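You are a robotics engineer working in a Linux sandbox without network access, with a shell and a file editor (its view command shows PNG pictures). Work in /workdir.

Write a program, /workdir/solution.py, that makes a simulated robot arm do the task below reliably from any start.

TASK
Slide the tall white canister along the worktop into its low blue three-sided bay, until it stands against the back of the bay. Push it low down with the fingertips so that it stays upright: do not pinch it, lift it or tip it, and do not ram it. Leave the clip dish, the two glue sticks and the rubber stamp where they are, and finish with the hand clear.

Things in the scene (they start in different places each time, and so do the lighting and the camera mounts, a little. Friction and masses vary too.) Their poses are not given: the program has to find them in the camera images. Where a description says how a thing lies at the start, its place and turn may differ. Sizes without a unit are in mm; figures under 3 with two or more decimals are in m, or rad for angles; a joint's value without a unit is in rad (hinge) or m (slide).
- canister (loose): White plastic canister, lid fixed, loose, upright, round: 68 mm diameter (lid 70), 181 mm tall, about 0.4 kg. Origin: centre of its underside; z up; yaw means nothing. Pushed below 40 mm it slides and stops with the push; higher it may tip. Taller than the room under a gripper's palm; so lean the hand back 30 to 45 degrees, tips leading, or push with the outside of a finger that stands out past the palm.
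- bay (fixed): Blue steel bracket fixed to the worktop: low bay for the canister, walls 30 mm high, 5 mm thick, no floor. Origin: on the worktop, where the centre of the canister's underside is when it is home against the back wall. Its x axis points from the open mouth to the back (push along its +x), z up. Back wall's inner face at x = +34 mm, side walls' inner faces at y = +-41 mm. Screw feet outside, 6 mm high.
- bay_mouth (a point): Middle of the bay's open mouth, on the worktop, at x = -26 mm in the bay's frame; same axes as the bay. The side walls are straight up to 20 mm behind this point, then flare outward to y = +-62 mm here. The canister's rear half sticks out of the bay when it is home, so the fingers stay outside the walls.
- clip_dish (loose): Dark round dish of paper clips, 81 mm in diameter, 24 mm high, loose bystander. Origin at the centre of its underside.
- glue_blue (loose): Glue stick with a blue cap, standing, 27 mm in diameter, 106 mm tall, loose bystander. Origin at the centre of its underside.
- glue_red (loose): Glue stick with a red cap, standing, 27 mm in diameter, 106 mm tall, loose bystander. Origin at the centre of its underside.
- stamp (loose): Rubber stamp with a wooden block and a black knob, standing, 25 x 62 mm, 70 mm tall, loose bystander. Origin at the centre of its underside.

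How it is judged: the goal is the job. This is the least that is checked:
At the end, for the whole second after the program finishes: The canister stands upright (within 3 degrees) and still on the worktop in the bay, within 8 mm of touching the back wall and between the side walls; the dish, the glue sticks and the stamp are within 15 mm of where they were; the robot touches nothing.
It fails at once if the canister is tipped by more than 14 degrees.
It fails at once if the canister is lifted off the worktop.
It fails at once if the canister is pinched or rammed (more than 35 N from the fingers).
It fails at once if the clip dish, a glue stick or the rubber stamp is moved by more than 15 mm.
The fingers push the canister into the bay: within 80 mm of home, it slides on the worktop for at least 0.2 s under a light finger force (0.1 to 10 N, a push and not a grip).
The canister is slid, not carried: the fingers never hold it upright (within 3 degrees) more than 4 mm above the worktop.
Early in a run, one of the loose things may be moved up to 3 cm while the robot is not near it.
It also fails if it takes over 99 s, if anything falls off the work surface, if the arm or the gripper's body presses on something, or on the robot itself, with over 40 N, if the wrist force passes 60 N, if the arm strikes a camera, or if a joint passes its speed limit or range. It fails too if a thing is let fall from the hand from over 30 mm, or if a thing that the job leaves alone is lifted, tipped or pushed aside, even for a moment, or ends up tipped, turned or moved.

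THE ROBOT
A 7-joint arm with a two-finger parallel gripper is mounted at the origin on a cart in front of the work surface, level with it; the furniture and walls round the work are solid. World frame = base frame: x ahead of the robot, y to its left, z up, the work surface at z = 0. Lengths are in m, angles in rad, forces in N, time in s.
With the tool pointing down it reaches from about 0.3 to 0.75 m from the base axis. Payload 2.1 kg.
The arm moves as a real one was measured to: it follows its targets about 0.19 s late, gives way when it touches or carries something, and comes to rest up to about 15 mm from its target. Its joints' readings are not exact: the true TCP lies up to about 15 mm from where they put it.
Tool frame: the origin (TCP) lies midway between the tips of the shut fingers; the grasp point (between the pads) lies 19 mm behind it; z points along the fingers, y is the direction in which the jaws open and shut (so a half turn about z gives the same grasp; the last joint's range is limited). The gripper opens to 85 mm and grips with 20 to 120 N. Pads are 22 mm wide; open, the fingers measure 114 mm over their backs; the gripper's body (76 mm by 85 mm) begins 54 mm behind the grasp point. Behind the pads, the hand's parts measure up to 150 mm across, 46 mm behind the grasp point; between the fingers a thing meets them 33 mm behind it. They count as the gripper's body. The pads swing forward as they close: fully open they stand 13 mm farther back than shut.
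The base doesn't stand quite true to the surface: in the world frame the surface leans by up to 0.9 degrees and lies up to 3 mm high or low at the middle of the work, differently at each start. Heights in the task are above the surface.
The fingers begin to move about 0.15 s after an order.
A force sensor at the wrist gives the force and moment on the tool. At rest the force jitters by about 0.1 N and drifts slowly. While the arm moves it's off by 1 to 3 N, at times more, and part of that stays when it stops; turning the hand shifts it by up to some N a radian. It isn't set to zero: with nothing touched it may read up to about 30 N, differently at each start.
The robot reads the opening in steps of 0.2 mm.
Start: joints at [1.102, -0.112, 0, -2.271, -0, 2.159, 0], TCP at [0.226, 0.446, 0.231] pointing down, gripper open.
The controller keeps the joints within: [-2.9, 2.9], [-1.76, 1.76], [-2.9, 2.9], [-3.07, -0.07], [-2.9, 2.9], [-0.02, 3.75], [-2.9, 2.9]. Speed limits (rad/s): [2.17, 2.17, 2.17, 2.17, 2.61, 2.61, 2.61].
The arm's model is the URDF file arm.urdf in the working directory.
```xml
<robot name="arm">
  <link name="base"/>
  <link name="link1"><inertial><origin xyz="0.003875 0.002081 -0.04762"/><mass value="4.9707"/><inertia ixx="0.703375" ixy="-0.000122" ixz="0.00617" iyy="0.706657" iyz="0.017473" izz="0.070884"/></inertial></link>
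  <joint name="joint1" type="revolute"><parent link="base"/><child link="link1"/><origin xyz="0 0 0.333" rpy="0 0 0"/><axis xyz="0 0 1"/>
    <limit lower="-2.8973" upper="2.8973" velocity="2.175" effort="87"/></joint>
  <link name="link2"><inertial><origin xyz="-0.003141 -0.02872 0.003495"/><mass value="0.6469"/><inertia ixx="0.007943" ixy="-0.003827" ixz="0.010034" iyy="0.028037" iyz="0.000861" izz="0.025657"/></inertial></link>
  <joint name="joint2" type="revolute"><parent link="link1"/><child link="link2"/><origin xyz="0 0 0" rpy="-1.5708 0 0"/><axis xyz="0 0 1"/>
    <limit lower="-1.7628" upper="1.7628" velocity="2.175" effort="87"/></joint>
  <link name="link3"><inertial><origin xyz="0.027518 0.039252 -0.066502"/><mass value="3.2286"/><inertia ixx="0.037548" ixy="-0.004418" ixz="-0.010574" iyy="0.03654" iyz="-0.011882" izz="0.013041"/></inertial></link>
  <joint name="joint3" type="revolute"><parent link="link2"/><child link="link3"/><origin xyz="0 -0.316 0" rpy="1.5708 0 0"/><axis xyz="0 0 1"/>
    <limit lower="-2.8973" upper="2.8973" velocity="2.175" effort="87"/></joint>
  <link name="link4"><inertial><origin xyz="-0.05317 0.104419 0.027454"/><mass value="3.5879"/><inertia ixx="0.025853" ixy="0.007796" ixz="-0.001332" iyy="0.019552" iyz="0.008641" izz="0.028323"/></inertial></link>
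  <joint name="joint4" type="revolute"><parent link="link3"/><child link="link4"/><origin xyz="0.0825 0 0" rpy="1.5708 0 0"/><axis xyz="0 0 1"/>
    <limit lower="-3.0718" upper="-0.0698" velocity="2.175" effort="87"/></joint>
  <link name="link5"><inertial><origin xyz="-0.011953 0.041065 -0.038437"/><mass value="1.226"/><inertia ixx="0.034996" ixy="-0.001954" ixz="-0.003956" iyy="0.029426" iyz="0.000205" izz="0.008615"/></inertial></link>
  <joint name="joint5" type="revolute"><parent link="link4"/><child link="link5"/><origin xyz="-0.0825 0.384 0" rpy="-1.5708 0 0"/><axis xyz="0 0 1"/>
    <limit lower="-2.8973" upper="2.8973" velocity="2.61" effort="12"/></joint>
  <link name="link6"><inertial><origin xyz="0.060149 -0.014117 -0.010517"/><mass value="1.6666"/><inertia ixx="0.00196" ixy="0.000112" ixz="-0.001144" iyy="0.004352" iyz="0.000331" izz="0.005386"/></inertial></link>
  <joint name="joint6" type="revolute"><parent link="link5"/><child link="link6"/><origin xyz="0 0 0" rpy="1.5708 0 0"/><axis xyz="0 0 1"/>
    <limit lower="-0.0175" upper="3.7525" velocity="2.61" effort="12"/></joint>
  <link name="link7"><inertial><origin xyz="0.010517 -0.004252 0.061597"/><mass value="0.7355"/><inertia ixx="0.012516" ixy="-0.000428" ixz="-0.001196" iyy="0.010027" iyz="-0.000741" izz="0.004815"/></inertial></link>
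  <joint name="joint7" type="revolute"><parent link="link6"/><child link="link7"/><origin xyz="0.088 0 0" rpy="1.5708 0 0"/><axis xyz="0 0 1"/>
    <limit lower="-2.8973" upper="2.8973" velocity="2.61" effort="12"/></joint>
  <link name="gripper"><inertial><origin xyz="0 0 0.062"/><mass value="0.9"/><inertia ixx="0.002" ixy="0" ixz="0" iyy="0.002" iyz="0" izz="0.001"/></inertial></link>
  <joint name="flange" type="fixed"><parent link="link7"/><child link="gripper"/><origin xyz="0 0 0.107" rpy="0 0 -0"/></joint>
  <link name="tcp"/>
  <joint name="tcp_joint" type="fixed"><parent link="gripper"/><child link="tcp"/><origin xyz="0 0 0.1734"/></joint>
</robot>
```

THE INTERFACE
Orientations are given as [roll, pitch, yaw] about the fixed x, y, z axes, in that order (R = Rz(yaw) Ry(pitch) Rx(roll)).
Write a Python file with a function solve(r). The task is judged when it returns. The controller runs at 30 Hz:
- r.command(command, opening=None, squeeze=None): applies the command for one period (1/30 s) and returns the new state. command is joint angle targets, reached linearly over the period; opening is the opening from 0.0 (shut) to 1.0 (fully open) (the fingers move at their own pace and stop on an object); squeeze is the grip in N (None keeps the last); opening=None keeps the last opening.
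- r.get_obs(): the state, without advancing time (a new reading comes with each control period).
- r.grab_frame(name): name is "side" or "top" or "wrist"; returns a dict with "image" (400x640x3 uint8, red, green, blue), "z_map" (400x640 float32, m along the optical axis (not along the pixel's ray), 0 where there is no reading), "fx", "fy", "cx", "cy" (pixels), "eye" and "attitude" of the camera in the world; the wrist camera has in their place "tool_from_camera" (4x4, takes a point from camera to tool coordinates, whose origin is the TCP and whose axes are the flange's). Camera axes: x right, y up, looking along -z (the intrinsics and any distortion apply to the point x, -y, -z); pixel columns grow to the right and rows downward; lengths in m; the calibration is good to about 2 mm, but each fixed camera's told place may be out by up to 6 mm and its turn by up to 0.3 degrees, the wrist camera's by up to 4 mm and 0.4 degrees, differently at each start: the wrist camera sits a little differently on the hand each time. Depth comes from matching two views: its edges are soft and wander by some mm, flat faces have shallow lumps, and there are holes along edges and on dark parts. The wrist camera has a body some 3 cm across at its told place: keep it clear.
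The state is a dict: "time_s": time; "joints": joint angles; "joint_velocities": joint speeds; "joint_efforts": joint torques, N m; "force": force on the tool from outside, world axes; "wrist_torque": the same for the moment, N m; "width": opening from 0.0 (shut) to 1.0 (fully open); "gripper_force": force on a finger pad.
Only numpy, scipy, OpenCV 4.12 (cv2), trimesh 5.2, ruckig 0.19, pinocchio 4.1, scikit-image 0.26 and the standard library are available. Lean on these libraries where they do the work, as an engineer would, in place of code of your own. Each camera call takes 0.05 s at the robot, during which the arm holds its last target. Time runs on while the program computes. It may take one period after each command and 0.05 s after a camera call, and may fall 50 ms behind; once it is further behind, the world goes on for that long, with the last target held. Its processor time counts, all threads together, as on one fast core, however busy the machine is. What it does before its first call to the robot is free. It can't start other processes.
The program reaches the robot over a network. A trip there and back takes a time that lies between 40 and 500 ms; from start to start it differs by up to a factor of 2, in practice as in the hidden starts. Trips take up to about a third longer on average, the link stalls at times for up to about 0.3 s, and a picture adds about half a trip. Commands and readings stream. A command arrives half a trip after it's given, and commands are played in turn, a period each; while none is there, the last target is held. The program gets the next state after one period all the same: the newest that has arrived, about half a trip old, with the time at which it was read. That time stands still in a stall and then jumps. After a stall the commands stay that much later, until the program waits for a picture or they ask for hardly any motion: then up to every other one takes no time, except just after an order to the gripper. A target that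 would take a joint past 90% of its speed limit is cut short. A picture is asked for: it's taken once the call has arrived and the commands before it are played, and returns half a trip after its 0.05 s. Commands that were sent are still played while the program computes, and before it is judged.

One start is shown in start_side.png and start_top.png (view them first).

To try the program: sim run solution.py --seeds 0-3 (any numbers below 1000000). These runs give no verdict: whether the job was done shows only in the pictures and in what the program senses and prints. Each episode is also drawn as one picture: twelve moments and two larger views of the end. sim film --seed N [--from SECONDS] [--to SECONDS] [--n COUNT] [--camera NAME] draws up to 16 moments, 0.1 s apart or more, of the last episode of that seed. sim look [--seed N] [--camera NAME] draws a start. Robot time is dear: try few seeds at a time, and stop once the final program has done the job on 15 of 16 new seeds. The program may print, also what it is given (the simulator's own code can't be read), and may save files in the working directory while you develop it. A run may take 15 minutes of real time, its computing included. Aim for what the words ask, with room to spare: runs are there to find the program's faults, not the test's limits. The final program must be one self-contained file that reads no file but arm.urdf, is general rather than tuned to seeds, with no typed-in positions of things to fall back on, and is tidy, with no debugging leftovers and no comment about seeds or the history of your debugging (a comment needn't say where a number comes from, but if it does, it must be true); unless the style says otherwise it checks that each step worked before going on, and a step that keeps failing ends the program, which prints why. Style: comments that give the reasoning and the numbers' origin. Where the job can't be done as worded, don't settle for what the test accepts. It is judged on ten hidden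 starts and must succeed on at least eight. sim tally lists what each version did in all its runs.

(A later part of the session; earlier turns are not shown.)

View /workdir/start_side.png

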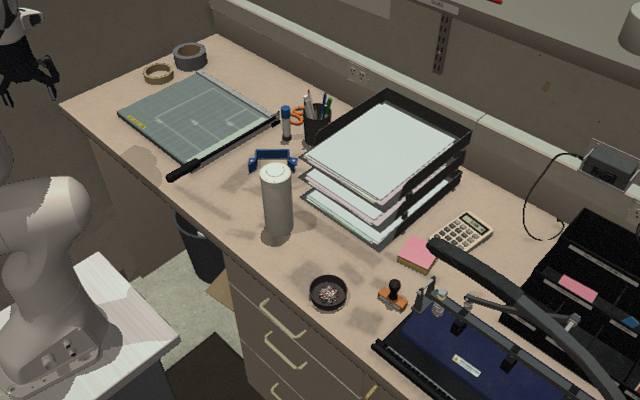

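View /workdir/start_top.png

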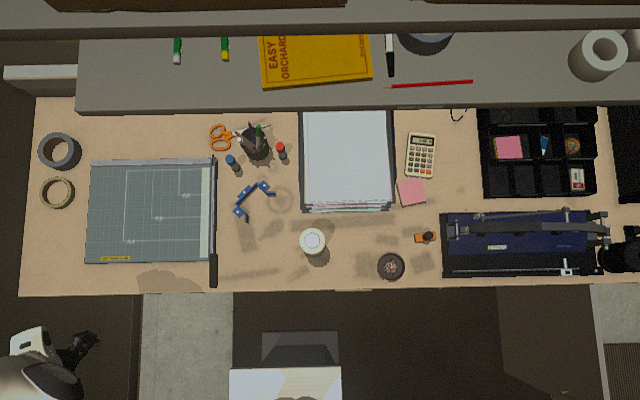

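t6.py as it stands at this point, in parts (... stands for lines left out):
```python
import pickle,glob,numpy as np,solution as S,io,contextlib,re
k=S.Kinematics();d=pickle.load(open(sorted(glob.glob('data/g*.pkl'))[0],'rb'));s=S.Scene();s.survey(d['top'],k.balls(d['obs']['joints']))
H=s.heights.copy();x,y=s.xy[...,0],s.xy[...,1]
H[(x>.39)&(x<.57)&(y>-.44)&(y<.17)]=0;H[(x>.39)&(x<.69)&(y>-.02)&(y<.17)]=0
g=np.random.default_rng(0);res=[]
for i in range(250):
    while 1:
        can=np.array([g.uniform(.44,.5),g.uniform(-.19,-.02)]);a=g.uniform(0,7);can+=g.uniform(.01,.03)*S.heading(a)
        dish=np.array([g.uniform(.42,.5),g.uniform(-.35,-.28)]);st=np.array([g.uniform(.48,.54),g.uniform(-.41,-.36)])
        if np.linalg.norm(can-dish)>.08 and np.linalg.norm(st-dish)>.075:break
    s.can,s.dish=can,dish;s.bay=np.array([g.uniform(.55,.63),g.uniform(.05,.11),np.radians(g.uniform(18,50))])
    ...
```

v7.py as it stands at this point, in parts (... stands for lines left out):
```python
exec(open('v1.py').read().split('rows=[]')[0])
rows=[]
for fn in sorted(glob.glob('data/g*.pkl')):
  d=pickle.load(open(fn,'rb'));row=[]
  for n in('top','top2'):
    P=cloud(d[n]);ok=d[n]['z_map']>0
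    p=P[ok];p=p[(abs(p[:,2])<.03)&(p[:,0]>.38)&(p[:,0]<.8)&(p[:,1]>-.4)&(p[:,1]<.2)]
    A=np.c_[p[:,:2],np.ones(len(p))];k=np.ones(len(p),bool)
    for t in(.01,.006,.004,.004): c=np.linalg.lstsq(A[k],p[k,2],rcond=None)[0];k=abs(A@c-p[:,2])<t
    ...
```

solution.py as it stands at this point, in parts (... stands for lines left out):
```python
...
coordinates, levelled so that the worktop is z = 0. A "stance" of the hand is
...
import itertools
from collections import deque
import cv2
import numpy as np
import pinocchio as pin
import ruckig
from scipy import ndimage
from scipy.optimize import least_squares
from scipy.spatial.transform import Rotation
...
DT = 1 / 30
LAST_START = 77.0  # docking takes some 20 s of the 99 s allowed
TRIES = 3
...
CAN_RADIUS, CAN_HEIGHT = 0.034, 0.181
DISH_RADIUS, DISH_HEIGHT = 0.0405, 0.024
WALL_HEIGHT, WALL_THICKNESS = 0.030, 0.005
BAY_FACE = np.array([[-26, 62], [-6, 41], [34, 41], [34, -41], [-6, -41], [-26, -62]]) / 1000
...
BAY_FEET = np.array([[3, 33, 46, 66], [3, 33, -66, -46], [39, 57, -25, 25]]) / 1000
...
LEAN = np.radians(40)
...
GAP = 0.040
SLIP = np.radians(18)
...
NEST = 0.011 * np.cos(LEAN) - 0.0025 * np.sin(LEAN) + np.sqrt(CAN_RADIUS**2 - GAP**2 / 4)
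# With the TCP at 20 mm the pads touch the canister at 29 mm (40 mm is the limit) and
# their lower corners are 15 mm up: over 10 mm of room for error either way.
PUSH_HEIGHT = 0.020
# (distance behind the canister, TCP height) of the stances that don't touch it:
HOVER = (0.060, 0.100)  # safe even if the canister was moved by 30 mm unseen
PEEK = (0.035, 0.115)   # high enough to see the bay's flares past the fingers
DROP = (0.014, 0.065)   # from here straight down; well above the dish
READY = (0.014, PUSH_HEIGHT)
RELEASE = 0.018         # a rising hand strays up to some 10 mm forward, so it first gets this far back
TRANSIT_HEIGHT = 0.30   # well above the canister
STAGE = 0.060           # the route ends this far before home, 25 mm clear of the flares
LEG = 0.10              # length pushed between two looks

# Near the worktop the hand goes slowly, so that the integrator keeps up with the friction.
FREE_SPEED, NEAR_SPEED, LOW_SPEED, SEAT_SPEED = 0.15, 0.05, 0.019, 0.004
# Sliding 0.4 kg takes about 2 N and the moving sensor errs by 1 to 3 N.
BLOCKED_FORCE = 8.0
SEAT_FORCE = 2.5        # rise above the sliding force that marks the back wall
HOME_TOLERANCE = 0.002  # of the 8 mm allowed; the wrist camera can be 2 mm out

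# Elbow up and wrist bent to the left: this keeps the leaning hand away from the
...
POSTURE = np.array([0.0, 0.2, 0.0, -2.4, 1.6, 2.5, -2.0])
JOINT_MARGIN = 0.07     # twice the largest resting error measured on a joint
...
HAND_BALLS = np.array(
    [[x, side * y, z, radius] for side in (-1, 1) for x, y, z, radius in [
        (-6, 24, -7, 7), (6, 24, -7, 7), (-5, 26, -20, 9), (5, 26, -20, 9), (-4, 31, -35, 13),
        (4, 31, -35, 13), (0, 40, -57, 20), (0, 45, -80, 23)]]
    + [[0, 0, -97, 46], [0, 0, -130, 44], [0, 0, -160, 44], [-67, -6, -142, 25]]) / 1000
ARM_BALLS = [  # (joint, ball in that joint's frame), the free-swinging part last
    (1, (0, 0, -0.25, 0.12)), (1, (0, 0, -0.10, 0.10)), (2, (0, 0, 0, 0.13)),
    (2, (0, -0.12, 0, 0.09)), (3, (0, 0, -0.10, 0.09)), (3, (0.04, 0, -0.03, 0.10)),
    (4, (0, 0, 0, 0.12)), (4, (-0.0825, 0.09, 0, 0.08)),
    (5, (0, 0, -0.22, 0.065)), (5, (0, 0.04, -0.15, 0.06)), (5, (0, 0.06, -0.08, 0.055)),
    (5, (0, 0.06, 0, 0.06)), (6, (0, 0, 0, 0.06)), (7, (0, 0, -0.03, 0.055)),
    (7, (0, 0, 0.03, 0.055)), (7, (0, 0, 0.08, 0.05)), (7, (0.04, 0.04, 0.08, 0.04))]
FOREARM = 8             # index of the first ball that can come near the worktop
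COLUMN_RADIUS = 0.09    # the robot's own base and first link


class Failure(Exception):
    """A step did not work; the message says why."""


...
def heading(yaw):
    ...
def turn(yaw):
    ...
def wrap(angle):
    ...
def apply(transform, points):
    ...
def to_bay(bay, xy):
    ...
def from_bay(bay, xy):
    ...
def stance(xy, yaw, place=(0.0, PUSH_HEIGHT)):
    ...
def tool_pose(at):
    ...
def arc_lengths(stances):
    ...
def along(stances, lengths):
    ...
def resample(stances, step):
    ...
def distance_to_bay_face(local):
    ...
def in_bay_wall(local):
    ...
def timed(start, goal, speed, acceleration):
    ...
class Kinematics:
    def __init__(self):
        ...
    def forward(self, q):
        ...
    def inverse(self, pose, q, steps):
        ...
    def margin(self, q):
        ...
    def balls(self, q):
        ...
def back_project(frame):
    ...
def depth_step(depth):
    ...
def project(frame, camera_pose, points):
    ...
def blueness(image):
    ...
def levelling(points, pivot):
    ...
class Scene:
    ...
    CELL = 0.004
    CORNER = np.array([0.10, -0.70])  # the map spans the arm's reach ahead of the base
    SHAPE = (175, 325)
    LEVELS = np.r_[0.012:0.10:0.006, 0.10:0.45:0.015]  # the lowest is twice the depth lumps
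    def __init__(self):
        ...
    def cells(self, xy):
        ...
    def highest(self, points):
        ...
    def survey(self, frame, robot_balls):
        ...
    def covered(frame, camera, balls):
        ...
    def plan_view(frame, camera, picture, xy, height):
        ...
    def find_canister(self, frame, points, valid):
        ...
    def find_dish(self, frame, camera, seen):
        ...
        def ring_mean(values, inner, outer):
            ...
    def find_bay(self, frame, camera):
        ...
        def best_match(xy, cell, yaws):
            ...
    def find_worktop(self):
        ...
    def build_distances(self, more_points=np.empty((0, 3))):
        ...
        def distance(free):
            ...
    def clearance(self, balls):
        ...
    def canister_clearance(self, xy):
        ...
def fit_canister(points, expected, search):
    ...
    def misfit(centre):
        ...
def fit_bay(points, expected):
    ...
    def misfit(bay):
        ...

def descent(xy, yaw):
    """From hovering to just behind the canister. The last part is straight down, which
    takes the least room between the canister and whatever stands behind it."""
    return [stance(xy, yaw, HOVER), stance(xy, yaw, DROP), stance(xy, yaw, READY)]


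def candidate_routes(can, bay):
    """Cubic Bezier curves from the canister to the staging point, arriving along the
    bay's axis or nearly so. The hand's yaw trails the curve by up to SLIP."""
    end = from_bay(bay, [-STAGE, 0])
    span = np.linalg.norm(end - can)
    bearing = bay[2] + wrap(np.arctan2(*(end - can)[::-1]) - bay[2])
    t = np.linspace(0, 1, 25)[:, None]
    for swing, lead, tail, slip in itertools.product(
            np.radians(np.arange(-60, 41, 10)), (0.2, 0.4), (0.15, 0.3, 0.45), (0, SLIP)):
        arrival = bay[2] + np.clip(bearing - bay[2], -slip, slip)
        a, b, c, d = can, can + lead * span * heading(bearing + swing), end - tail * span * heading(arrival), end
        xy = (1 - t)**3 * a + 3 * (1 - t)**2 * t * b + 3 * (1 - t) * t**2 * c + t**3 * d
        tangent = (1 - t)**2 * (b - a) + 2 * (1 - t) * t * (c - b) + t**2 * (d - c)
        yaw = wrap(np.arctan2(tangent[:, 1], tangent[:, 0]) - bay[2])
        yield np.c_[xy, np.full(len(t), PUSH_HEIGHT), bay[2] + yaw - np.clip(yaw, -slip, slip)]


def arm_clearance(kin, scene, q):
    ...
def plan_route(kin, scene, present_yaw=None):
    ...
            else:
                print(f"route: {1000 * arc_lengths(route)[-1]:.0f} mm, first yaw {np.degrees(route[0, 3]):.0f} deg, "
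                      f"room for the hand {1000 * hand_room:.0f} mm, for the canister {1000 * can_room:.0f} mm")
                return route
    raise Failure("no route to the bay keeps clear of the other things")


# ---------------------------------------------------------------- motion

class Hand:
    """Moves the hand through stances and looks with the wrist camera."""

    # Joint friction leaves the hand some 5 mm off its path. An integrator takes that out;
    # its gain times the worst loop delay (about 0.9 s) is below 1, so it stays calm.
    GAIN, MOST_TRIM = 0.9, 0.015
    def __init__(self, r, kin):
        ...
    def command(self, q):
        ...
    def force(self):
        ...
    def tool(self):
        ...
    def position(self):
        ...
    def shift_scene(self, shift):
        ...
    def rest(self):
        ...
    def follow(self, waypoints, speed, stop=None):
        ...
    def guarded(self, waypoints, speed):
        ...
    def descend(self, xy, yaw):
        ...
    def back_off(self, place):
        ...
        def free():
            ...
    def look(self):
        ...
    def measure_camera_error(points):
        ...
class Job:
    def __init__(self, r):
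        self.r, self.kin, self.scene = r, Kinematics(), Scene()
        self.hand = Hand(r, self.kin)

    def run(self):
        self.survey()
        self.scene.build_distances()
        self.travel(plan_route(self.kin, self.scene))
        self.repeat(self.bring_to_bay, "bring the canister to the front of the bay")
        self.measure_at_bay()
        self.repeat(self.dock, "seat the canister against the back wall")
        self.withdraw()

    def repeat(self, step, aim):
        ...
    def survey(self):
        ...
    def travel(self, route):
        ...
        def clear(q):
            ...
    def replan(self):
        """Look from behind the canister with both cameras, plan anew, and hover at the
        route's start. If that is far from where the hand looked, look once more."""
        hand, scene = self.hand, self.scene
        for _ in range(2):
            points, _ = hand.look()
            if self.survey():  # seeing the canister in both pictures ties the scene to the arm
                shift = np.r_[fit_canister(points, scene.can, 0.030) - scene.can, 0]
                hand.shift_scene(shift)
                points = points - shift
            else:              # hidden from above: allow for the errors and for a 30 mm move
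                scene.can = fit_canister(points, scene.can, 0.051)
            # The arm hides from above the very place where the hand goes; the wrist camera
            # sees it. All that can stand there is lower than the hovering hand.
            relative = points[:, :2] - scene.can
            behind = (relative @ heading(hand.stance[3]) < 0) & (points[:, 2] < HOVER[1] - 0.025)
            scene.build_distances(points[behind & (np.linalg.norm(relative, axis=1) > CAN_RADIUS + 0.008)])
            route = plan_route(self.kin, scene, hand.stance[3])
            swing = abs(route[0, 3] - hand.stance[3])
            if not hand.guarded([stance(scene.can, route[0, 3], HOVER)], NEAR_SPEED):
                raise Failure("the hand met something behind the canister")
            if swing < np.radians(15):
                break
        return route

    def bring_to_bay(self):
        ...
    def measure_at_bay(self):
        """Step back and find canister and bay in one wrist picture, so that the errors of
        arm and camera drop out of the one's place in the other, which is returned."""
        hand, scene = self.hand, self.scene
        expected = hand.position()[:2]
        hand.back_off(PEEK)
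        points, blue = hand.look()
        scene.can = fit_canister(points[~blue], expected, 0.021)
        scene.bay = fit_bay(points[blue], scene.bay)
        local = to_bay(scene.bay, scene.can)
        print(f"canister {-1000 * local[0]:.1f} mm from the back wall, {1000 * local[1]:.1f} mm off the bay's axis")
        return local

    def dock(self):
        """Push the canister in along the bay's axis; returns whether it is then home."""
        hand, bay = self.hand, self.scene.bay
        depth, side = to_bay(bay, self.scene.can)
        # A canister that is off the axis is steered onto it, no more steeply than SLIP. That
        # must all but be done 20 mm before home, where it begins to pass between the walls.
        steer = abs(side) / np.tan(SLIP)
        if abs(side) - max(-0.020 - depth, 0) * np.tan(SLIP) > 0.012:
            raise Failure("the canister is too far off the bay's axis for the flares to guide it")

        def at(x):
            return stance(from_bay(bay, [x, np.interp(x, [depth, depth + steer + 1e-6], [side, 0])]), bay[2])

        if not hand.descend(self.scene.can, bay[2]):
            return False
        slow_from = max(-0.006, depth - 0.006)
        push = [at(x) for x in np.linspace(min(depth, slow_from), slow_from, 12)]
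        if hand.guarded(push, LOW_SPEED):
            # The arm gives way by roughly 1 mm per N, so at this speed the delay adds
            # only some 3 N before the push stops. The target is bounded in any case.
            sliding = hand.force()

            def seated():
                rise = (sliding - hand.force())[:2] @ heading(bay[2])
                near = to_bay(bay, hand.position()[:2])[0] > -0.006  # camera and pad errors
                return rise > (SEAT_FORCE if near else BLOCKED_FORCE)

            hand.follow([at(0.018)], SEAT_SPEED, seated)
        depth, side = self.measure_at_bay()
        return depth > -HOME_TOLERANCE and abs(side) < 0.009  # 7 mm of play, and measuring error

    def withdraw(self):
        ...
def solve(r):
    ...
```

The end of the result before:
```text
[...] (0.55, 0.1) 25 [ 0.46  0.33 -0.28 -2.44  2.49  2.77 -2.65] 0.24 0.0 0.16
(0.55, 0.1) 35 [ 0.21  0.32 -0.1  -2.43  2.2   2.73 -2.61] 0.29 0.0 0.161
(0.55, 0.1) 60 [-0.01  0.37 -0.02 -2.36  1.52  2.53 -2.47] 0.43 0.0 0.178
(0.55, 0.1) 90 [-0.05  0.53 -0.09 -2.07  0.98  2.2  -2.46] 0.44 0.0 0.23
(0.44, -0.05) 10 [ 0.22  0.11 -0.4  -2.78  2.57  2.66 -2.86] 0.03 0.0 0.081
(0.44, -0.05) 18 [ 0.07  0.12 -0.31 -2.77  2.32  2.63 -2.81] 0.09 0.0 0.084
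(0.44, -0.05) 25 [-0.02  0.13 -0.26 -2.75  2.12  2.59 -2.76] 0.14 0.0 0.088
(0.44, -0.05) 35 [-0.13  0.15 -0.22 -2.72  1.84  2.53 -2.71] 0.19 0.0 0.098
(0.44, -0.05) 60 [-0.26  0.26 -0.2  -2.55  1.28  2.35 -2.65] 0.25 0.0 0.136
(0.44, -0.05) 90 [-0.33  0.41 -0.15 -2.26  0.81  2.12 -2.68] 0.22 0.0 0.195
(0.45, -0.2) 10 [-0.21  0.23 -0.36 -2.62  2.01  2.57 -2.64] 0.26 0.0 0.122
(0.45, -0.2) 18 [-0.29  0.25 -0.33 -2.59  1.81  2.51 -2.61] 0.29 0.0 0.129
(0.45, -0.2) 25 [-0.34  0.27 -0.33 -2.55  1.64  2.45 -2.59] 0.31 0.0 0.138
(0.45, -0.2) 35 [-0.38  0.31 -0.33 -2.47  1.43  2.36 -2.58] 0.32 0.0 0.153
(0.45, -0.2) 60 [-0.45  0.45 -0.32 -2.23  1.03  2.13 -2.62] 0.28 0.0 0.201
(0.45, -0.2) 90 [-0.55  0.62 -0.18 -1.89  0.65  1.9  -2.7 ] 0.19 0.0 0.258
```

```bash
cd /workdir; cat > t8.py <<'E'
exec(open('t6.py').read().split('g=np.random')[0])
np.set_printoptions(linewidth=200,suppress=True,precision=2)
for can,dish,bay in[((.463,-.016),(.427,-.292),(.62,.05,.5)),((.433,-.008),(.427,-.292),(.61,.07,.82)),((.476,-.124),(.427,-.292),(.63,.06,.84)),((.458,-.179),(.441,-.29),(.59,.07,.71))]:
    s.can,s.dish,s.bay=map(np.array,(can,dish,bay));s.heights=H;s.build_distances();print(can,bay)
    for route in list(S.candidate_routes(s.can,s.bay))[3::12]:
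        st=S.resample(np.vstack([S.descent(s.can,route[0,3]),route,S.stance(s.bay[:2],bay[2]),S.stance(s.bay[:2],bay[2],S.HOVER)]),.02)
        c=np.array([S.apply(S.tool_pose(a),S.HAND_BALLS[:,:3]) for a in st]);cl=s.clearance(np.dstack([c,np.broadcast_to(S.HAND_BALLS[:,3],c.shape[:2])]))[:-8]
        q=k.inverse(S.tool_pose(st[0]),S.POSTURE,30);m=[];a=[];Q=[];e=[]
        for at in st:q=k.inverse(S.tool_pose(at),q,4);m.append(k.margin(q));a.append(S.arm_clearance(k,s,q));Q.append(q);e.append(abs(k.forward(q)-S.tool_pose(at)).max())
        print(np.degrees(route[0,3]).round(),'hand',cl.min().round(3),[int(i) for i in np.unravel_index(cl.argmin(),cl.shape)],'marg',min(m).round(2),np.argmin(m),'arm',min(a).round(3),np.argmin(a),'err',max(e).round(4),'dq',abs(np.diff(Q,axis=0)).max().round(2),Q[0])
E
python3 t8.py
```

```text
(0.463, -0.016) (0.62, 0.05, 0.5)
-22.0 hand 0.048 [16, 13] marg 0.21 7 arm 0.061 19 err 0.0 dq 0.33 [-0.96 -0.64  1.64 -2.79  2.63  3.14 -1.44]
-12.0 hand 0.048 [15, 13] marg 0.18 0 arm 0.037 0 err 0.0 dq 0.33 [-0.86 -0.6   1.4  -2.89  2.68  2.98 -1.79]
-2.0 hand 0.048 [14, 13] marg 0.13 0 arm 0.006 0 err 0.0004 dq 0.26 [-0.66 -0.42  0.92 -2.94  2.71  2.91 -2.31]
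8.0 hand 0.048 [13, 14] marg -0.05 4 arm -0.019 0 err 0.0002 dq 0.33 [-0.23 -0.31  0.24 -2.94  2.5   2.9  -2.57]
18.0 hand 0.044 [13, 14] marg 0.07 5 arm -0.022 0 err 0.0 dq 0.27 [-0.12 -0.31 -0.01 -2.96  2.09  2.82 -2.46]
28.0 hand 0.048 [12, 13] marg 0.13 0 arm -0.012 0 err 0.0 dq 0.11 [-0.16 -0.27 -0.11 -2.94  1.71  2.71 -2.37]
29.0 hand 0.048 [12, 13] marg 0.14 0 arm -0.01 0 err 0.0 dq 0.11 [-0.17 -0.27 -0.12 -2.93  1.68  2.69 -2.37]
29.0 hand 0.048 [12, 13] marg 0.14 0 arm -0.01 0 err 0.0 dq 0.11 [-0.17 -0.27 -0.12 -2.93  1.68  2.69 -2.37]
29.0 hand 0.048 [12, 13] marg 0.14 0 arm -0.01 0 err 0.0 dq 0.11 [-0.17 -0.27 -0.12 -2.93  1.68  2.69 -2.37]
32.0 hand 0.046 [12, 13] marg 0.16 0 arm -0.004 0 err 0.0 dq 0.11 [-0.19 -0.25 -0.14 -2.92  1.59  2.65 -2.36]
42.0 hand 0.048 [13, 13] marg 0.18 7 arm 0.024 0 err 0.0 dq 0.3 [-0.24 -0.17 -0.2  -2.83  1.33  2.52 -2.36]
(0.433, -0.008) (0.61, 0.07, 0.82)
-28.0 hand 0.024 [17, 14] marg 0.16 8 arm 0.037 20 err 0.0 dq 0.4 [-0.89 -0.63  1.71 -2.78  2.64  3.27 -1.25]
-18.0 hand 0.028 [16, 14] marg 0.15 7 arm 0.029 0 err 0.0 dq 0.4 [-0.74 -0.66  1.51 -2.91  2.68  3.1  -1.5 ]
-8.0 hand 0.024 [16, 14] marg 0.07 0 arm 0.001 0 err 0.0 dq 0.35 [-0.62 -0.59  1.19 -3.    2.73  2.97 -1.92]
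2.0 hand 0.024 [15, 14] marg 0.03 0 arm -0.036 0 err 0.0032 dq 0.46 [-0.36 -0.46  0.58 -3.04  2.67  2.92 -2.41]
12.0 hand 0.024 [14, 14] marg -0.06 5 arm -0.055 0 err 0.0 dq 0.27 [-0.12 -0.42  0.11 -3.05  2.34  2.89 -2.51]
22.0 hand 0.024 [14, 14] marg 0.02 0 arm -0.053 0 err 0.0 dq 0.13 [-0.1  -0.41 -0.08 -3.05  1.91  2.8  -2.4 ]
32.0 hand 0.024 [14, 14] marg 0.06 0 arm -0.035 0 err 0.0 dq 0.15 [-0.22 -0.35 -0.13 -3.01  1.56  2.65 -2.35]
42.0 hand 0.024 [14, 14] marg 0.14 7 arm -0.004 0 err 0.0 dq 0.25 [-0.28 -0.25 -0.19 -2.92  1.3   2.52 -2.36]
47.0 hand 0.024 [15, 14] marg 0.15 8 arm 0.013 0 err 0.0 dq 0.23 [-0.29 -0.2  -0.22 -2.86  1.2   2.46 -2.38]
47.0 hand 0.024 [15, 14] marg 0.15 9 arm 0.013 0 err 0.0 dq 0.24 [-0.29 -0.2  -0.22 -2.86  1.2   2.46 -2.38]
47.0 hand 0.024 [15, 14] marg 0.15 9 arm 0.013 0 err 0.0 dq 0.26 [-0.29 -0.2  -0.22 -2.86  1.2   2.46 -2.38]
(0.476, -0.124) (0.63, 0.06, 0.84)
9.0 hand 0.004 [18, 14] marg 0.17 5 arm 0.009 0 err 0.0 dq 0.31 [-0.24 -0.21 -0.15 -2.87  1.96  2.8  -2.43]
19.0 hand 0.004 [17, 15] marg 0.23 5 arm 0.022 20 err 0.0 dq 0.28 [-0.28 -0.17 -0.24 -2.83  1.62  2.68 -2.35]
29.0 hand 0.0 [17, 14] marg 0.29 6 arm 0.025 20 err 0.0 dq 0.23 [-0.32 -0.1  -0.3  -2.75  1.36  2.54 -2.34]
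39.0 hand 0.0 [16, 14] marg 0.31 6 arm 0.023 19 err 0.0 dq 0.17 [-0.35 -0.01 -0.35 -2.64  1.17  2.39 -2.36]
48.0 hand 0.004 [15, 14] marg 0.32 5 arm 0.022 18 err 0.0 dq 0.06 [-0.36  0.09 -0.37 -2.51  1.04  2.26 -2.4 ]
48.0 hand 0.004 [15, 14] marg 0.32 5 arm 0.022 18 err 0.0 dq 0.06 [-0.36  0.09 -0.37 -2.51  1.04  2.26 -2.4 ]
48.0 hand 0.004 [15, 14] marg 0.32 5 arm 0.022 18 err 0.0 dq 0.06 [-0.36  0.09 -0.37 -2.51  1.04  2.26 -2.4 ]
48.0 hand 0.004 [15, 14] marg 0.32 5 arm 0.022 18 err 0.0 dq 0.06 [-0.36  0.09 -0.37 -2.51  1.04  2.26 -2.4 ]
53.0 hand 0.0 [16, 14] marg 0.32 6 arm 0.026 19 err 0.0 dq 0.11 [-0.37  0.13 -0.38 -2.45  0.99  2.2  -2.42]
63.0 hand 0.004 [16, 14] marg 0.31 5 arm 0.022 19 err 0.0 dq 0.18 [-0.38  0.24 -0.37 -2.3   0.89  2.07 -2.47]
73.0 hand 0.0 [17, 14] marg 0.28 5 arm 0.023 20 err 0.0 dq 0.18 [-0.39  0.34 -0.36 -2.14  0.81  1.95 -2.53]
(0.458, -0.179) (0.59, 0.07, 0.71)
26.0 hand 0.011 [7, 12] marg 0.3 6 arm 0.057 0 err 0.0 dq 0.23 [-0.4  -0.07 -0.38 -2.72  1.28  2.49 -2.34]
36.0 hand 0.011 [6, 12] marg 0.32 6 arm 0.064 22 err 0.0 dq 0.16 [-0.41  0.03 -0.42 -2.59  1.12  2.34 -2.38]
41.0 hand 0.008 [5, 10] marg 0.31 5 arm 0.063 21 err 0.0 dq 0.18 [-0.42  0.08 -0.43 -2.52  1.06  2.27 -2.4 ]
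41.0 hand 0.008 [5, 10] marg 0.32 5 arm 0.063 21 err 0.0 dq 0.16 [-0.42  0.08 -0.43 -2.52  1.06  2.27 -2.4 ]
41.0 hand 0.009 [5, 10] marg 0.32 5 arm 0.063 21 err 0.0 dq 0.15 [-0.42  0.08 -0.43 -2.52  1.06  2.27 -2.4 ]
41.0 hand 0.009 [5, 10] marg 0.32 6 arm 0.064 21 err 0.0 dq 0.13 [-0.42  0.08 -0.43 -2.52  1.06  2.27 -2.4 ]
50.0 hand 0.005 [5, 8] marg 0.31 6 arm 0.064 21 err 0.0 dq 0.1 [-0.43  0.17 -0.44 -2.39  0.96  2.14 -2.45]
60.0 hand 0.005 [5, 10] marg 0.29 5 arm 0.064 21 err 0.0 dq 0.08 [-0.45  0.28 -0.42 -2.24  0.87  2.02 -2.5 ]
70.0 hand 0.005 [5, 10] marg 0.26 5 arm 0.063 21 err 0.0 dq 0.12 [-0.46  0.38 -0.4  -2.09  0.79  1.9  -2.56]
80.0 hand 0.009 [5, 10] marg 0.24 5 arm 0.054 5 err 0.0 dq 0.13 [-0.48  0.47 -0.36 -1.93  0.71  1.8  -2.61]
90.0 hand 0.007 [5, 2] marg 0.21 6 arm 0.021 5 err 0.0 dq 0.13 [-0.52  0.56 -0.28 -1.77  0.62  1.71 -2.65]
```

```bash
cd /workdir; for s in $(seq 12 59); do sim look --seed $s --camera top; done | sed 's/picture: //' > looks.txt; (for i in $(seq 1 12); do echo pics/look_$i.png; done; cat looks.txt) > all.txt; cat > t9.py <<'E'
import pickle,glob,numpy as np,cv2,solution as S
from scipy.spatial.transform import Rotation as Ro
k=S.Kinematics();d=pickle.load(open(sorted(glob.glob('data/g*.pkl'))[0],'rb'));s=S.Scene();f=d['top'];s.survey(f,k.balls(d['obs']['joints']))
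cam=np.eye(4);cam[:3,:3]=Ro.from_euler('xyz',f['attitude']).as_matrix();cam[:3,3]=f['eye'];cam=s.from_world@cam
sift=cv2.SIFT_create();mask=np.zeros((400,640),np.uint8);mask[125:290]=255
k0,d0=sift.detectAndCompute(f['image'],mask);out=[]
def ray(u,v,z):
    r=cam[:3,:3]@[(u-f['cx'])/f['fx'],(f['cy']-v)/f['fy'],-1];return (cam[:3,3]+r*(z-cam[2,3])/r[2])[:2]
for i,fn in enumerate(open('all.txt').read().split()):
    im=cv2.imread(fn)[...,::-1].copy();k1,d1=sift.detectAndCompute(im,mask)
    m=[a for a,b in cv2.BFMatcher().knnMatch(d1,d0,2) if a.distance<.75*b.distance]
    Hm,_=cv2.findHomography(np.float32([k1[a.queryIdx].pt for a in m]),np.float32([k0[a.trainIdx].pt for a in m]),cv2.RANSAC,1.5)
    w=cv2.warpPerspective(im,Hm,(640,400));g=dict(f,image=w)
    try:bay=s.find_bay(g,cam)
    except S.Failure:print(i,'nobay');continue
    seen=np.where(np.isnan(s.heights)|(s.heights>.1)|(s.heights<-.1),s.heights,.0045)-0;seen=np.where((s.xy[...,0]<.56)&(abs(s.xy[...,1]+.17)<.28)&(s.xy[...,0]>.38),.0041,np.nan);seen[::2,::9]*=.9;seen[1::2]*=1.1
    dish=s.find_dish(g,cam,seen)
    b=w[...,2].astype('f');T=np.zeros((37,37),'f');cv2.circle(T,(18,18),13,1,-1);sc=cv2.matchTemplate(b[212:290,255:385],T,cv2.TM_CCOEFF);v,u=np.unravel_index(sc.argmax(),sc.shape)
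    can=ray(u+255+18,v+212+18,.181);print(i,'bay',bay[:2].round(3),round(np.degrees(bay[2])),'can',can.round(3),'dish',None if dish is None else dish.round(3))
    if dish is not None:out.append([*bay,*can,*dish])
np.save('layouts.npy',out);print(np.percentile(out,[0,50,100],axis=0).round(3))
E
python3 t9.py
```

```text
0 bay [0.618 0.05 ] 23 can [ 0.484 -0.087] dish [ 0.452 -0.288]
1 bay [0.606 0.055] 47 can [ 0.485 -0.076] dish [ 0.5 -0.3]
2 bay [0.599 0.084] 25 can [ 0.452 -0.021] dish [ 0.428 -0.34 ]
3 bay [0.604 0.046] 38 can [ 0.481 -0.123] dish [ 0.484 -0.312]
4 bay [0.628 0.05 ] 25 can [ 0.45  -0.115] dish [ 0.512 -0.28 ]
5 bay [0.616 0.064] 30 can [ 0.483 -0.175] dish [ 0.444 -0.296]
6 bay [0.606 0.081] 32 can [ 0.487 -0.089] dish [ 0.476 -0.296]
7 bay [0.6   0.044] 28 can [ 0.466 -0.078] dish [ 0.48  -0.288]
8 bay [0.556 0.087] 42 can [ 0.494 -0.102] dish [ 0.432 -0.324]
9 bay [0.624 0.107] 43 can [ 0.443 -0.057] dish [ 0.424 -0.3  ]
10 bay [0.602 0.055] 27 can [ 0.451 -0.192] dish [ 0.492 -0.308]
11 bay [0.61  0.048] 24 can [ 0.459 -0.065] dish [ 0.456 -0.272]
12 bay [0.63 0.07] 27 can [ 0.44  -0.101] dish [ 0.504 -0.344]
13 bay [0.633 0.047] 29 can [ 0.46  -0.011] dish [ 0.52  -0.264]
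14 bay [0.598 0.095] 45 can [ 0.514 -0.042] dish [ 0.496 -0.34 ]
15 bay [0.568 0.071] 23 can [ 0.511 -0.179] dish [ 0.448 -0.272]
16 bay [0.626 0.065] 32 can [ 0.437 -0.138] dish [ 0.456 -0.296]
17 bay [0.569 0.045] 32 can [ 0.507 -0.134] dish [ 0.46 -0.32]
18 bay [0.546 0.058] 25 can [ 0.513 -0.103] dish [ 0.456 -0.312]
19 bay [0.626 0.098] 24 can [ 0.487 -0.063] dish [ 0.456 -0.3  ]
20 bay [0.589 0.102] 36 can [ 0.481 -0.123] dish [ 0.496 -0.292]
21 bay [0.624 0.062] 25 can [ 0.459 -0.029] dish [ 0.52  -0.288]
22 bay [0.556 0.093] 40 can [ 0.483 -0.021] dish [ 0.44  -0.316]
23 bay [0.586 0.05 ] 26 can [ 0.515 -0.008] dish [ 0.496 -0.32 ]
24 bay [0.628 0.042] 36 can [ 0.477 -0.04 ] dish [ 0.464 -0.324]
25 bay [0.613 0.091] 32 can [ 0.441 -0.182] dish [ 0.432 -0.296]
26 bay [0.557 0.085] 41 can [ 0.469 -0.094] dish [ 0.436 -0.36 ]
27 bay [0.594 0.082] 31 can [ 0.446 -0.065] dish [ 0.484 -0.276]
28 bay [0.607 0.06 ] 24 can [ 0.506 -0.069] dish [ 0.5   -0.276]
29 bay [0.605 0.053] 29 can [ 0.431 -0.182] dish [ 0.472 -0.32 ]
30 bay [0.593 0.056] 38 can [ 0.477 -0.086] dish [ 0.464 -0.32 ]
31 bay [0.615 0.052] 35 can [ 0.512 -0.124] dish [ 0.472 -0.32 ]
32 bay [0.565 0.103] 30 can [ 0.473 -0.024] dish [ 0.444 -0.344]
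33 bay [0.582 0.091] 29 can [ 0.513 -0.082] dish [ 0.448 -0.296]
34 bay [0.597 0.1  ] 39 can [ 0.421 -0.039] dish [ 0.464 -0.264]
35 bay [0.583 0.036] 47 can [ 0.479 -0.212] dish [ 0.424 -0.328]
36 bay [0.567 0.093] 32 can [ 0.443 -0.102] dish [ 0.436 -0.348]
37 bay [0.606 0.035] 41 can [ 0.422 -0.124] dish [ 0.464 -0.28 ]
38 bay [0.564 0.047] 39 can [ 0.478 -0.128] dish [ 0.428 -0.34 ]
39 bay [0.629 0.092] 30 can [ 0.47  -0.045] dish [ 0.508 -0.3  ]
40 bay [0.59  0.065] 24 can [ 0.493 -0.063] dish [ 0.508 -0.284]
41 bay [0.611 0.077] 44 can [ 0.482 -0.094] dish [ 0.472 -0.328]
42 bay [0.619 0.044] 40 can [ 0.514 -0.05 ] dish [ 0.44  -0.312]
43 bay [0.563 0.055] 44 can [ 0.465 -0.164] dish [ 0.444 -0.32 ]
44 bay [0.608 0.074] 48 can [ 0.435 -0.083] dish [ 0.472 -0.32 ]
45 bay [0.577 0.04 ] 44 can [ 0.513 -0.097] dish [ 0.448 -0.28 ]
46 bay [0.588 0.069] 38 can [ 0.513 -0.1  ] dish [ 0.46  -0.256]
47 bay [0.589 0.04 ] 25 can [ 0.498 -0.074] dish [ 0.492 -0.332]
48 bay [0.614 0.101] 40 can [ 0.462 -0.008] dish [ 0.512 -0.308]
49 bay [0.593 0.11 ] 38 can [ 0.436 -0.161] dish [ 0.456 -0.284]
50 bay [0.568 0.062] 48 can [ 0.459 -0.045] dish [ 0.44  -0.328]
51 bay [0.585 0.079] 28 can [ 0.504 -0.157] dish [ 0.452 -0.292]
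52 bay [0.592 0.084] 23 can [ 0.405 -0.165] dish [ 0.488 -0.312]
53 bay [0.586 0.091] 46 can [ 0.442 -0.12 ] dish [ 0.452 -0.272]
54 bay [0.549 0.037] 38 can [ 0.473 -0.146] dish [ 0.524 -0.324]
55 bay [0.608 0.109] 28 can [ 0.513 -0.087] dish [ 0.432 -0.308]
56 bay [0.621 0.075] 41 can [ 0.513 -0.09 ] dish [ 0.452 -0.336]
57 bay [0.576 0.105] 32 can [ 0.503 -0.199] dish [ 0.468 -0.348]
58 bay [0.63 0.05] 28 can [ 0.48  -0.193] dish [ 0.48  -0.324]
59 bay [0.556 0.079] 32 can [ 0.513 -0.113] dish [ 0.428 -0.32 ]
[[ 0.546  0.035  0.393  0.405 -0.212  0.424 -0.36 ]
 [ 0.598  0.067  0.559  0.479 -0.094  0.462 -0.31 ]
 [ 0.633  0.11   0.829  0.515 -0.008  0.524 -0.256]]
```

```bash
cd /workdir; python3 - <<'E'
exec(open('ed.py').read())
a=s.index('def candidate_routes');b=s.index('# ---------------------------------------------------------------- motion')
s=s[:a]+'''def departure(xy, yaw, next_yaw):
    """From touching the canister to peeking at it: back, up, and round to the next yaw."""
    return [stance(xy, yaw), stance(xy, yaw, (RELEASE + 0.015, PUSH_HEIGHT)),
            stance(xy, yaw, PEEK), stance(xy, next_yaw, PEEK)]


def candidate_routes(can, bay, dock_yaw):
    """Cubic Bezier curves from the canister to points before the bay. The hand turns
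    evenly from its first yaw to its last, but never by more than SLIP from the curve."""
    depth, side = to_bay(bay, can)
    ends = [(-stage, 0) for stage in STAGES]
    if depth > -max(STAGES) and abs(side) < 0.01:  # already there: only nest it
        ends.append((depth + 0.005, side))
    t = np.linspace(0, 1, 25)[:, None]
    for end, swing, lead, tail, share in itertools.product(
            from_bay(bay, ends), np.radians(np.arange(-60, 41, 10)), (0.2, 0.4), (0.2, 0.4), (0, 0.5, 1)):
        span = np.linalg.norm(end - can)
        bearing = dock_yaw + wrap(np.arctan2(*(end - can)[::-1]) - dock_yaw)
        last_yaw = dock_yaw + share * (bearing - dock_yaw)
        arrival = np.clip(bearing, last_yaw - SLIP, last_yaw + SLIP)
        a, b, c, d = can, can + lead * span * heading(bearing + swing), end - tail * span * heading(arrival), end
        xy = (1 - t)**3 * a + 3 * (1 - t)**2 * t * b + 3 * (1 - t) * t**2 * c + t**3 * d
        tangent = (1 - t)**2 * (b - a) + 2 * (1 - t) * t * (c - b) + t**2 * (d - c)
        course = bearing + wrap(np.arctan2(tangent[:, 1], tangent[:, 0]) - bearing)
        for first_yaw in course[0] + np.array([-SLIP, 0, SLIP]):
            yaw = np.clip(np.linspace(first_yaw, last_yaw, len(t)), course - SLIP, course + SLIP)
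            yield np.c_[xy, np.full(len(t), PUSH_HEIGHT), yaw], abs(yaw - course).mean()


def hand_room(scene, stances):
    """The hand's distance from the scene at each stance."""
    centres = np.array([apply(tool_pose(at), HAND_BALLS[:, :3]) for at in stances])
    return scene.clearance(np.dstack([centres, np.broadcast_to(HAND_BALLS[:, 3], centres.shape[:2])])).min(1)


def arm_room(kin, scene, stances):
    """The arm's distance from the scene and from its own column at each stance; negative
    if it can't pass through them smoothly, in its usual posture and within its range."""
    q = kin.inverse(tool_pose(stances[0]), POSTURE, 25)
    room = []
    for at in stances:
        pose, before = tool_pose(at), q
        q = kin.inverse(pose, q, 4)
        if (kin.margin(q) < JOINT_MARGIN or abs(kin.forward(q) - pose).max() > 0.002
                or abs(q - before).max() > 0.45 or q[2] > 0.5):
            return np.array([-1.0])
        balls = kin.balls(q)[FOREARM:len(ARM_BALLS)]
        to_column = np.linalg.norm(balls[:, :2], axis=1) - COLUMN_RADIUS - balls[:, 3]
        room.append(min(scene.clearance(balls).min(), to_column.min()))
    return np.array(room)


def crowding(room, wanted, least):
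    """The cost, as metres of detour, of having less room than wanted at the worst place
    and along the way: about 10 mm for each mm lacking. Infinite below `least`."""
    lacking = np.maximum(wanted - room, 0)
    return np.inf if room.min() < least else 5 * lacking.max() + lacking.sum()


def cost_of_moving(kin, scene, waypoints, budget):
    """Crowding of hand and arm. 25 mm cover the hand's errors; the arm's balls are rougher."""
    cost = crowding(hand_room(scene, resample(waypoints, 0.01)), 0.025, 0.004)
    if cost >= budget:  # spare the slower test
        return np.inf
    return cost + crowding(arm_room(kin, scene, resample(waypoints, 0.02)), 0.035, 0.010)


def plan_dock_yaw(kin, scene):
    """The hand's yaw for the last push: the bay's own, unless a little off it is roomier."""
    bay = scene.bay
    start = from_bay(bay, [-max(STAGES), 0])

    def cost(yaw):
        waypoints = [stance(start, yaw, PEEK), *descent(start, yaw)[1:], *departure(bay[:2], yaw, yaw)]
        return 0.15 * abs(yaw - bay[2]) + cost_of_moving(kin, scene, waypoints, np.inf)

    least, yaw = min((cost(yaw), yaw) for yaw in bay[2] + SLIP * np.linspace(-1, 1, 7))
    if np.isinf(least):
        raise Failure("the hand has no room to push into the bay")
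    return yaw


def plan_route(kin, scene, dock_yaw, present=None):
    """The shortest roomy route, starting from the present stance or else from high above."""
    def plain_cost(route, slip):
        """Length, plus prices on slipping, on turning, and on what is left for docking."""
        yaws = np.r_[route[0, 3] if present is None else present[3], route[:, 3], dock_yaw]
        return (arc_lengths(route)[-1] + 0.03 * slip + 0.05 * abs(np.diff(yaws)).sum()
                + 0.15 * abs(route[-1, 3] - dock_yaw) + 1.5 * np.linalg.norm(route[-1, :2] - scene.bay[:2]))

    routes = [(plain_cost(route, slip), route) for route, slip in candidate_routes(scene.can, scene.bay, dock_yaw)]
    best, best_cost = None, np.inf
    for cost, route in sorted(routes, key=lambda entry: entry[0]):
        if cost >= best_cost:
            break
        # The canister may start near something; it only must not get much nearer.
        room = scene.canister_clearance(route[:, :2])
        cost += crowding(room, min(0.025, room[0]), min(0.010, room[0] - 0.002))
        if cost < best_cost:
            first = stance(scene.can, route[0, 3], (HOVER[0], TRANSIT_HEIGHT)) if present is None else present
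            waypoints = np.vstack([first, descent(scene.can, route[0, 3]), route,
                                   departure(route[-1, :2], route[-1, 3], dock_yaw)])
            cost += cost_of_moving(kin, scene, waypoints, best_cost - cost)
        if cost < best_cost:
            best, best_cost, best_waypoints = route, cost, waypoints
    if best is None:
        raise Failure("no route to the bay keeps clear of the other things")
    first, last, dock = np.degrees([best[0, 3], best[-1, 3], dock_yaw])
    print(f"route: {1000 * arc_lengths(best)[-1]:.0f} mm, yaw {first:.0f} to {last:.0f}, docking at {dock:.0f} deg; "
          f"room for the hand {1000 * hand_room(scene, resample(best_waypoints, 0.01)).min():.0f} mm, "
          f"for the canister {1000 * scene.canister_clearance(best[:, :2]).min():.0f} mm")
    return best


'''+s[b:]
rep('''STAGE = 0.060           # the route ends this far before home, 25 mm clear of the flares''','''STAGES = (0.060, 0.080)  # a route ends this far before home, outside the flares''')
rep("DROP = (0.014, 0.065)","DROP = (0.011, 0.065)");rep("READY = (0.014,","READY = (0.011,")
rep("= 0.15, 0.05, 0.019","= 0.11, 0.05, 0.019")
rep("(7, (0, 0, -0.03, 0.055))","(7, (0, 0, -0.04, 0.06))")
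rep("COLUMN_RADIUS = 0.09 ","COLUMN_RADIUS = 0.07 ")
rep("the robot's own base and first link","the robot's own first link, at the wrist's height")
rep('''        self.hand = Hand(r, self.kin)
''','''        self.hand = Hand(r, self.kin)
        self.dock_yaw = None
''')
rep('''        self.travel(plan_route(self.kin, self.scene))''','''        self.dock_yaw = plan_dock_yaw(self.kin, self.scene)
        self.travel(plan_route(self.kin, self.scene, self.dock_yaw))''')
rep("plan_route(self.kin, scene, hand.stance[3])","plan_route(self.kin, scene, self.dock_yaw, hand.stance)")
rep('''        hand.back_off(PEEK)
''','''        hand.back_off(PEEK)
        hand.follow([stance(expected, self.dock_yaw, PEEK)], NEAR_SPEED)
''')
rep('''        # A canister that is off the axis is steered onto it, no more steeply than SLIP. That
        # must all but be done 20 mm before home, where it begins to pass between the walls.
        steer = abs(side) / np.tan(SLIP)
        if abs(side) - max(-0.020 - depth, 0) * np.tan(SLIP) > 0.012:
''','''        # A canister that is off the axis is steered onto it, no more steeply than SLIP. That
        # should be done 20 mm before home, where it begins to pass between the walls.
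        run_up = max(-0.020 - depth, 0.001)
        steer = max(run_up, abs(side) / np.tan(SLIP))
        if abs(side) * (1 - run_up / steer) > 0.012:
''')
rep("[depth, depth + steer + 1e-6], [side, 0])]), bay[2])","[depth, depth + steer], [side, 0])]), self.dock_yaw)")
rep("hand.descend(self.scene.can, bay[2])","hand.descend(self.scene.can, self.dock_yaw)")
save()
E
cat > t6.py <<'E'
import pickle,glob,numpy as np,solution as S,io,contextlib,re,time,sys
k=S.Kinematics();d=pickle.load(open(sorted(glob.glob('data/g*.pkl'))[0],'rb'));s=S.Scene();s.survey(d['top'],k.balls(d['obs']['joints']))
H=s.heights.copy();x,y=s.xy[...,0],s.xy[...,1]
H[(x>.39)&(x<.57)&(y>-.44)&(y<.17)]=0;H[(x>.39)&(x<.69)&(y>-.02)&(y<.17)]=0
g=np.random.default_rng(int(sys.argv[1]));res=[]
for i in range(100):
    while 1:
        can=np.array([g.uniform(.42,.515),g.uniform(-.21,-.005)]);c0=can.copy();a=g.uniform(0,7);can+=g.uniform(.015,.03)*S.heading(a)
        dish=np.array([g.uniform(.42,.52),g.uniform(-.36,-.256)]);st=np.array([g.uniform(.48,.54),g.uniform(-.41,-.36)])
        bay=np.array([g.uniform(.545,.635),g.uniform(.035,.11),np.radians(g.uniform(22,48))])
        if np.linalg.norm(c0-dish)>.11 and np.linalg.norm(can-dish)>.08 and np.linalg.norm(st-dish)>.075 and np.linalg.norm(c0-bay[:2])>.09:break
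    s.can,s.dish,s.bay=can,dish,bay
    s.heights=H.copy();r=np.linalg.norm(s.xy-st,axis=-1);s.heights[r<.03]=.025;s.heights[r<.014]=.07
    s.build_distances();o=io.StringIO();t=time.process_time();info=(can.round(3),dish.round(3),s.bay.round(2),'local',S.to_bay(bay,can).round(3),'gap',round(np.linalg.norm(can-dish)-.0745,3))
    try:
        with contextlib.redirect_stdout(o):dy=S.plan_dock_yaw(k,s);S.plan_route(k,s,dy)
        dr=S.hand_room(s,S.resample([S.stance(S.from_bay(bay,[-.08,0]),dy),*S.departure(bay[:2],dy,dy)],.005)).min()
        v=[int(a) for a in re.findall(r'-?\d+',o.getvalue())]+[round(dr*1e3),round(np.degrees(dy-bay[2])),round(time.process_time()-t,1)];res.append(v)
        if v[4]<10 or v[5]<12 or v[1]<10 or v[6]<10:print('tight',*info,v)
    except S.Failure as e:print('FAIL',*info,e,round(time.process_time()-t,1))
np.set_printoptions(suppress=True);print(len(res),np.percentile(res,[0,5,50,95,100],axis=0).round(1))
E
export OMP_NUM_THREADS=1; for i in 0 1 2 3; do python3 t6.py $i > o$i.txt & done; wait; cat o[0-3].txt
```

```text
FAIL [ 0.457 -0.003] [ 0.428 -0.273] [0.62 0.04 0.54] local [-0.165  0.049] gap 0.197 no route to the bay keeps clear of the other things 2.6
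tight [ 0.521 -0.176] [ 0.507 -0.294] [0.61 0.06 0.71] local [-0.217 -0.124] gap 0.044 [218, 71, 34, 34, 9, 27, 20, -6, 0.5]
tight [ 0.496 -0.176] [ 0.436 -0.268] [0.57 0.08 0.39] local [-0.16  -0.207] gap 0.035 [293, 59, 22, 22, 9, 33, 27, 0, 0.7]
tight [ 0.498 -0.05 ] [ 0.472 -0.316] [0.63 0.05 0.77] local [-0.162  0.022] gap 0.192 [125, 62, 26, 26, 27, 21, 8, -18, 2.7]
tight [ 0.451 -0.177] [ 0.459 -0.275] [0.59 0.07 0.68] local [-0.266 -0.1  ] gap 0.024 [235, 45, 39, 39, 5, 25, 25, 0, 2.1]
tight [ 0.409 -0.154] [ 0.491 -0.289] [0.55 0.1  0.55] local [-0.256 -0.141] gap 0.083 [250, 59, 31, 31, 51, 11, 27, 0, 0.1]
FAIL [ 0.402 -0.025] [ 0.473 -0.275] [0.6  0.05 0.76] local [-0.196  0.085] gap 0.185 no route to the bay keeps clear of the other things 2.6
tight [ 0.402 -0.191] [ 0.428 -0.294] [0.59 0.1  0.7 ] local [-0.335 -0.101] gap 0.032 [294, 51, 40, 40, 13, 8, 25, 0, 2.4]
FAIL [0.42  0.007] [ 0.465 -0.278] [0.62 0.06 0.8 ] local [-0.176  0.105] gap 0.214 no route to the bay keeps clear of the other things 1.9
tight [ 0.408 -0.095] [ 0.493 -0.263] [0.59 0.05 0.46] local [-0.23  -0.051] gap 0.113 [189, 63, 27, 27, 66, 10, 25, 0, 1.0]
FAIL [ 0.534 -0.035] [ 0.424 -0.283] [0.55 0.1  0.54] local [-0.079 -0.105] gap 0.197 no route to the bay keeps clear of the other things 0.6
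tight [ 0.407 -0.043] [ 0.509 -0.261] [0.62 0.11 0.68] local [-0.261  0.02 ] gap 0.167 [221, 73, 39, 39, 45, 9, 25, 0, 2.1]
tight [ 0.401 -0.131] [ 0.485 -0.318] [0.61 0.09 0.63] local [-0.294 -0.057] gap 0.13 [244, 58, 36, 36, 57, 3, 25, 0, 0.5]
tight [ 0.443 -0.053] [ 0.453 -0.334] [0.63 0.05 0.79] local [-0.202  0.059] gap 0.207 [188, 71, 27, 27, 30, 23, 8, -18, 2.2]
96 [[ 44.   39.   18.   18.    5.    3.    8.  -18.    0.1]
 [103.   49.8  22.   22.   13.   11.8  20.  -12.    0.1]
 [171.5  63.   33.5  33.5  44.5  33.   25.    0.    0.3]
 [272.8  78.5  44.   44.   69.   34.   29.    0.    2.4]
 [303.   90.   68.   48.   72.   36.   29.    6.    2.9]]
FAIL [0.484 0.01 ] [ 0.451 -0.316] [0.59 0.04 0.73] local [-0.101  0.053] gap 0.253 no route to the bay keeps clear of the other things 2.0
FAIL [ 0.532 -0.043] [ 0.445 -0.28 ] [0.55 0.1  0.46] local [-0.078 -0.117] gap 0.179 no route to the bay keeps clear of the other things 0.6
FAIL [ 0.532 -0.069] [ 0.48  -0.265] [0.55 0.07 0.48] local [-0.083 -0.115] gap 0.128 no route to the bay keeps clear of the other things 0.7
FAIL [0.44  0.012] [ 0.516 -0.281] [0.62 0.06 0.67] local [-0.166  0.076] gap 0.228 no route to the bay keeps clear of the other things 2.3
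tight [ 0.515 -0.029] [ 0.45  -0.294] [0.56 0.04 0.42] local [-0.07  -0.045] gap 0.198 [92, 73, 63, 24, 17, 11, 25, 0, 0.4]
tight [ 0.447 -0.201] [ 0.433 -0.305] [0.56 0.07 0.78] local [-0.272 -0.11 ] gap 0.031 [248, 82, 45, 45, 6, 33, 29, 0, 1.1]
tight [ 0.493 -0.18 ] [ 0.475 -0.283] [0.57 0.05 0.72] local [-0.212 -0.123] gap 0.03 [219, 78, 41, 41, 5, 30, 25, 0, 1.2]
tight [ 0.496 -0.18 ] [ 0.457 -0.282] [0.58 0.11 0.69] local [-0.251 -0.164] gap 0.034 [264, 72, 40, 40, 9, 34, 25, 0, 0.7]
tight [ 0.467 -0.165] [ 0.474 -0.272] [0.61 0.08 0.48] local [-0.237 -0.153] gap 0.033 [250, 50, 27, 27, 6, 33, 25, 0, 1.6]
96 [[ 71.   38.   18.   18.    5.   11.   13.  -18.    0.1]
 [ 93.5  47.   22.8  22.8  16.5  22.5  14.8 -13.5   0.1]
 [175.   61.   33.5  32.5  42.5  33.   25.    0.    0.2]
 [264.   75.2  46.   44.   69.   34.   27.    0.    2.4]
 [304.   90.   68.   46.   72.   35.   29.    6.    2.9]]
tight [ 0.406 -0.124] [ 0.47  -0.263] [0.6  0.07 0.82] local [-0.277  0.008] gap 0.078 [220, 63, 41, 41, 38, 8, 22, -6, 1.7]
tight [ 0.401 -0.174] [ 0.51 -0.27] [0.63 0.08 0.42] local [-0.316 -0.137] gap 0.071 [296, 52, 24, 24, 59, 6, 25, 0, 0.3]
FAIL [ 0.474 -0.215] [ 0.433 -0.297] [0.58 0.08 0.44] local [-0.221 -0.223] gap 0.017 no route to the bay keeps clear of the other things 1.2
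FAIL [0.43  0.005] [ 0.49  -0.257] [0.62 0.04 0.5 ] local [-0.186  0.06 ] gap 0.195 no route to the bay keeps clear of the other things 2.3
tight [ 0.499 -0.208] [ 0.497 -0.307] [0.57 0.05 0.5 ] local [-0.184 -0.197] gap 0.024 [276, 36, 57, 29, 7, 26, 26, 0, 1.1]
tight [ 0.517 -0.186] [ 0.514 -0.303] [0.63 0.07 0.56] local [-0.233 -0.161] gap 0.042 [262, 67, 26, 26, 5, 32, 21, -6, 0.5]
FAIL [ 0.438 -0.197] [ 0.429 -0.289] [0.63 0.09 0.53] local [-0.316 -0.147] gap 0.019 no route to the bay keeps clear of the other things 2.8
tight [ 0.503 -0.21 ] [ 0.474 -0.309] [0.61 0.09 0.54] local [-0.246 -0.207] gap 0.029 [305, 69, 31, 31, 5, 30, 25, 0, 0.9]
tight [ 0.533 -0.187] [ 0.45  -0.299] [0.56 0.06 0.69] local [-0.181 -0.175] gap 0.065 [223, 67, 67, 39, 9, 25, 25, 0, 0.8]
tight [ 0.399 -0.08 ] [ 0.49  -0.291] [0.61 0.06 0.69] local [-0.257  0.026] gap 0.155 [213, 70, 33, 33, 44, 1, 17, -6, 2.4]
97 [[ 77.   36.   14.   14.    5.    1.   13.  -18.    0.1]
 [106.8  46.8  22.   22.   12.6  17.8  15.  -12.    0.1]
 [178.   63.   33.   33.   39.   33.   25.    0.    0.4]
 [273.6  75.   47.   45.   69.   35.   29.    0.    2.6]
 [305.   79.   67.   47.   72.   35.   29.    0.    3. ]]
tight [ 0.503 -0.186] [ 0.494 -0.285] [0.6  0.09 0.76] local [-0.261 -0.128] gap 0.025 [271, 36, 43, 43, 5, 26, 25, 0, 0.9]
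tight [ 0.454 -0.169] [ 0.473 -0.266] [0.56 0.1  0.44] local [-0.212 -0.199] gap 0.024 [298, 48, 25, 25, 8, 25, 26, 0, 1.3]
FAIL [ 0.398 -0.025] [ 0.51  -0.284] [0.55 0.04 0.77] local [-0.152  0.062] gap 0.207 no route to the bay keeps clear of the other things 2.3
tight [ 0.397 -0.12 ] [ 0.432 -0.308] [0.58 0.09 0.52] local [-0.262 -0.086] gap 0.117 [227, 61, 30, 30, 56, -1, 26, 0, 0.6]
FAIL [ 0.515 -0.18 ] [ 0.489 -0.275] [0.57 0.05 0.43] local [-0.144 -0.191] gap 0.024 no route to the bay keeps clear of the other things 1.1
98 [[ 71.   36.   17.   17.    5.   -1.   17.  -12.    0.1]
 [ 90.7  47.6  23.8  23.   21.   18.7  20.8  -6.    0.1]
 [168.   63.   33.   33.   44.5  33.   25.    0.    0.2]
 [271.   76.3  47.   45.1  69.   35.   29.    0.    2.5]
 [334.   82.   65.   47.   77.   47.   29.    6.    2.9]]
```

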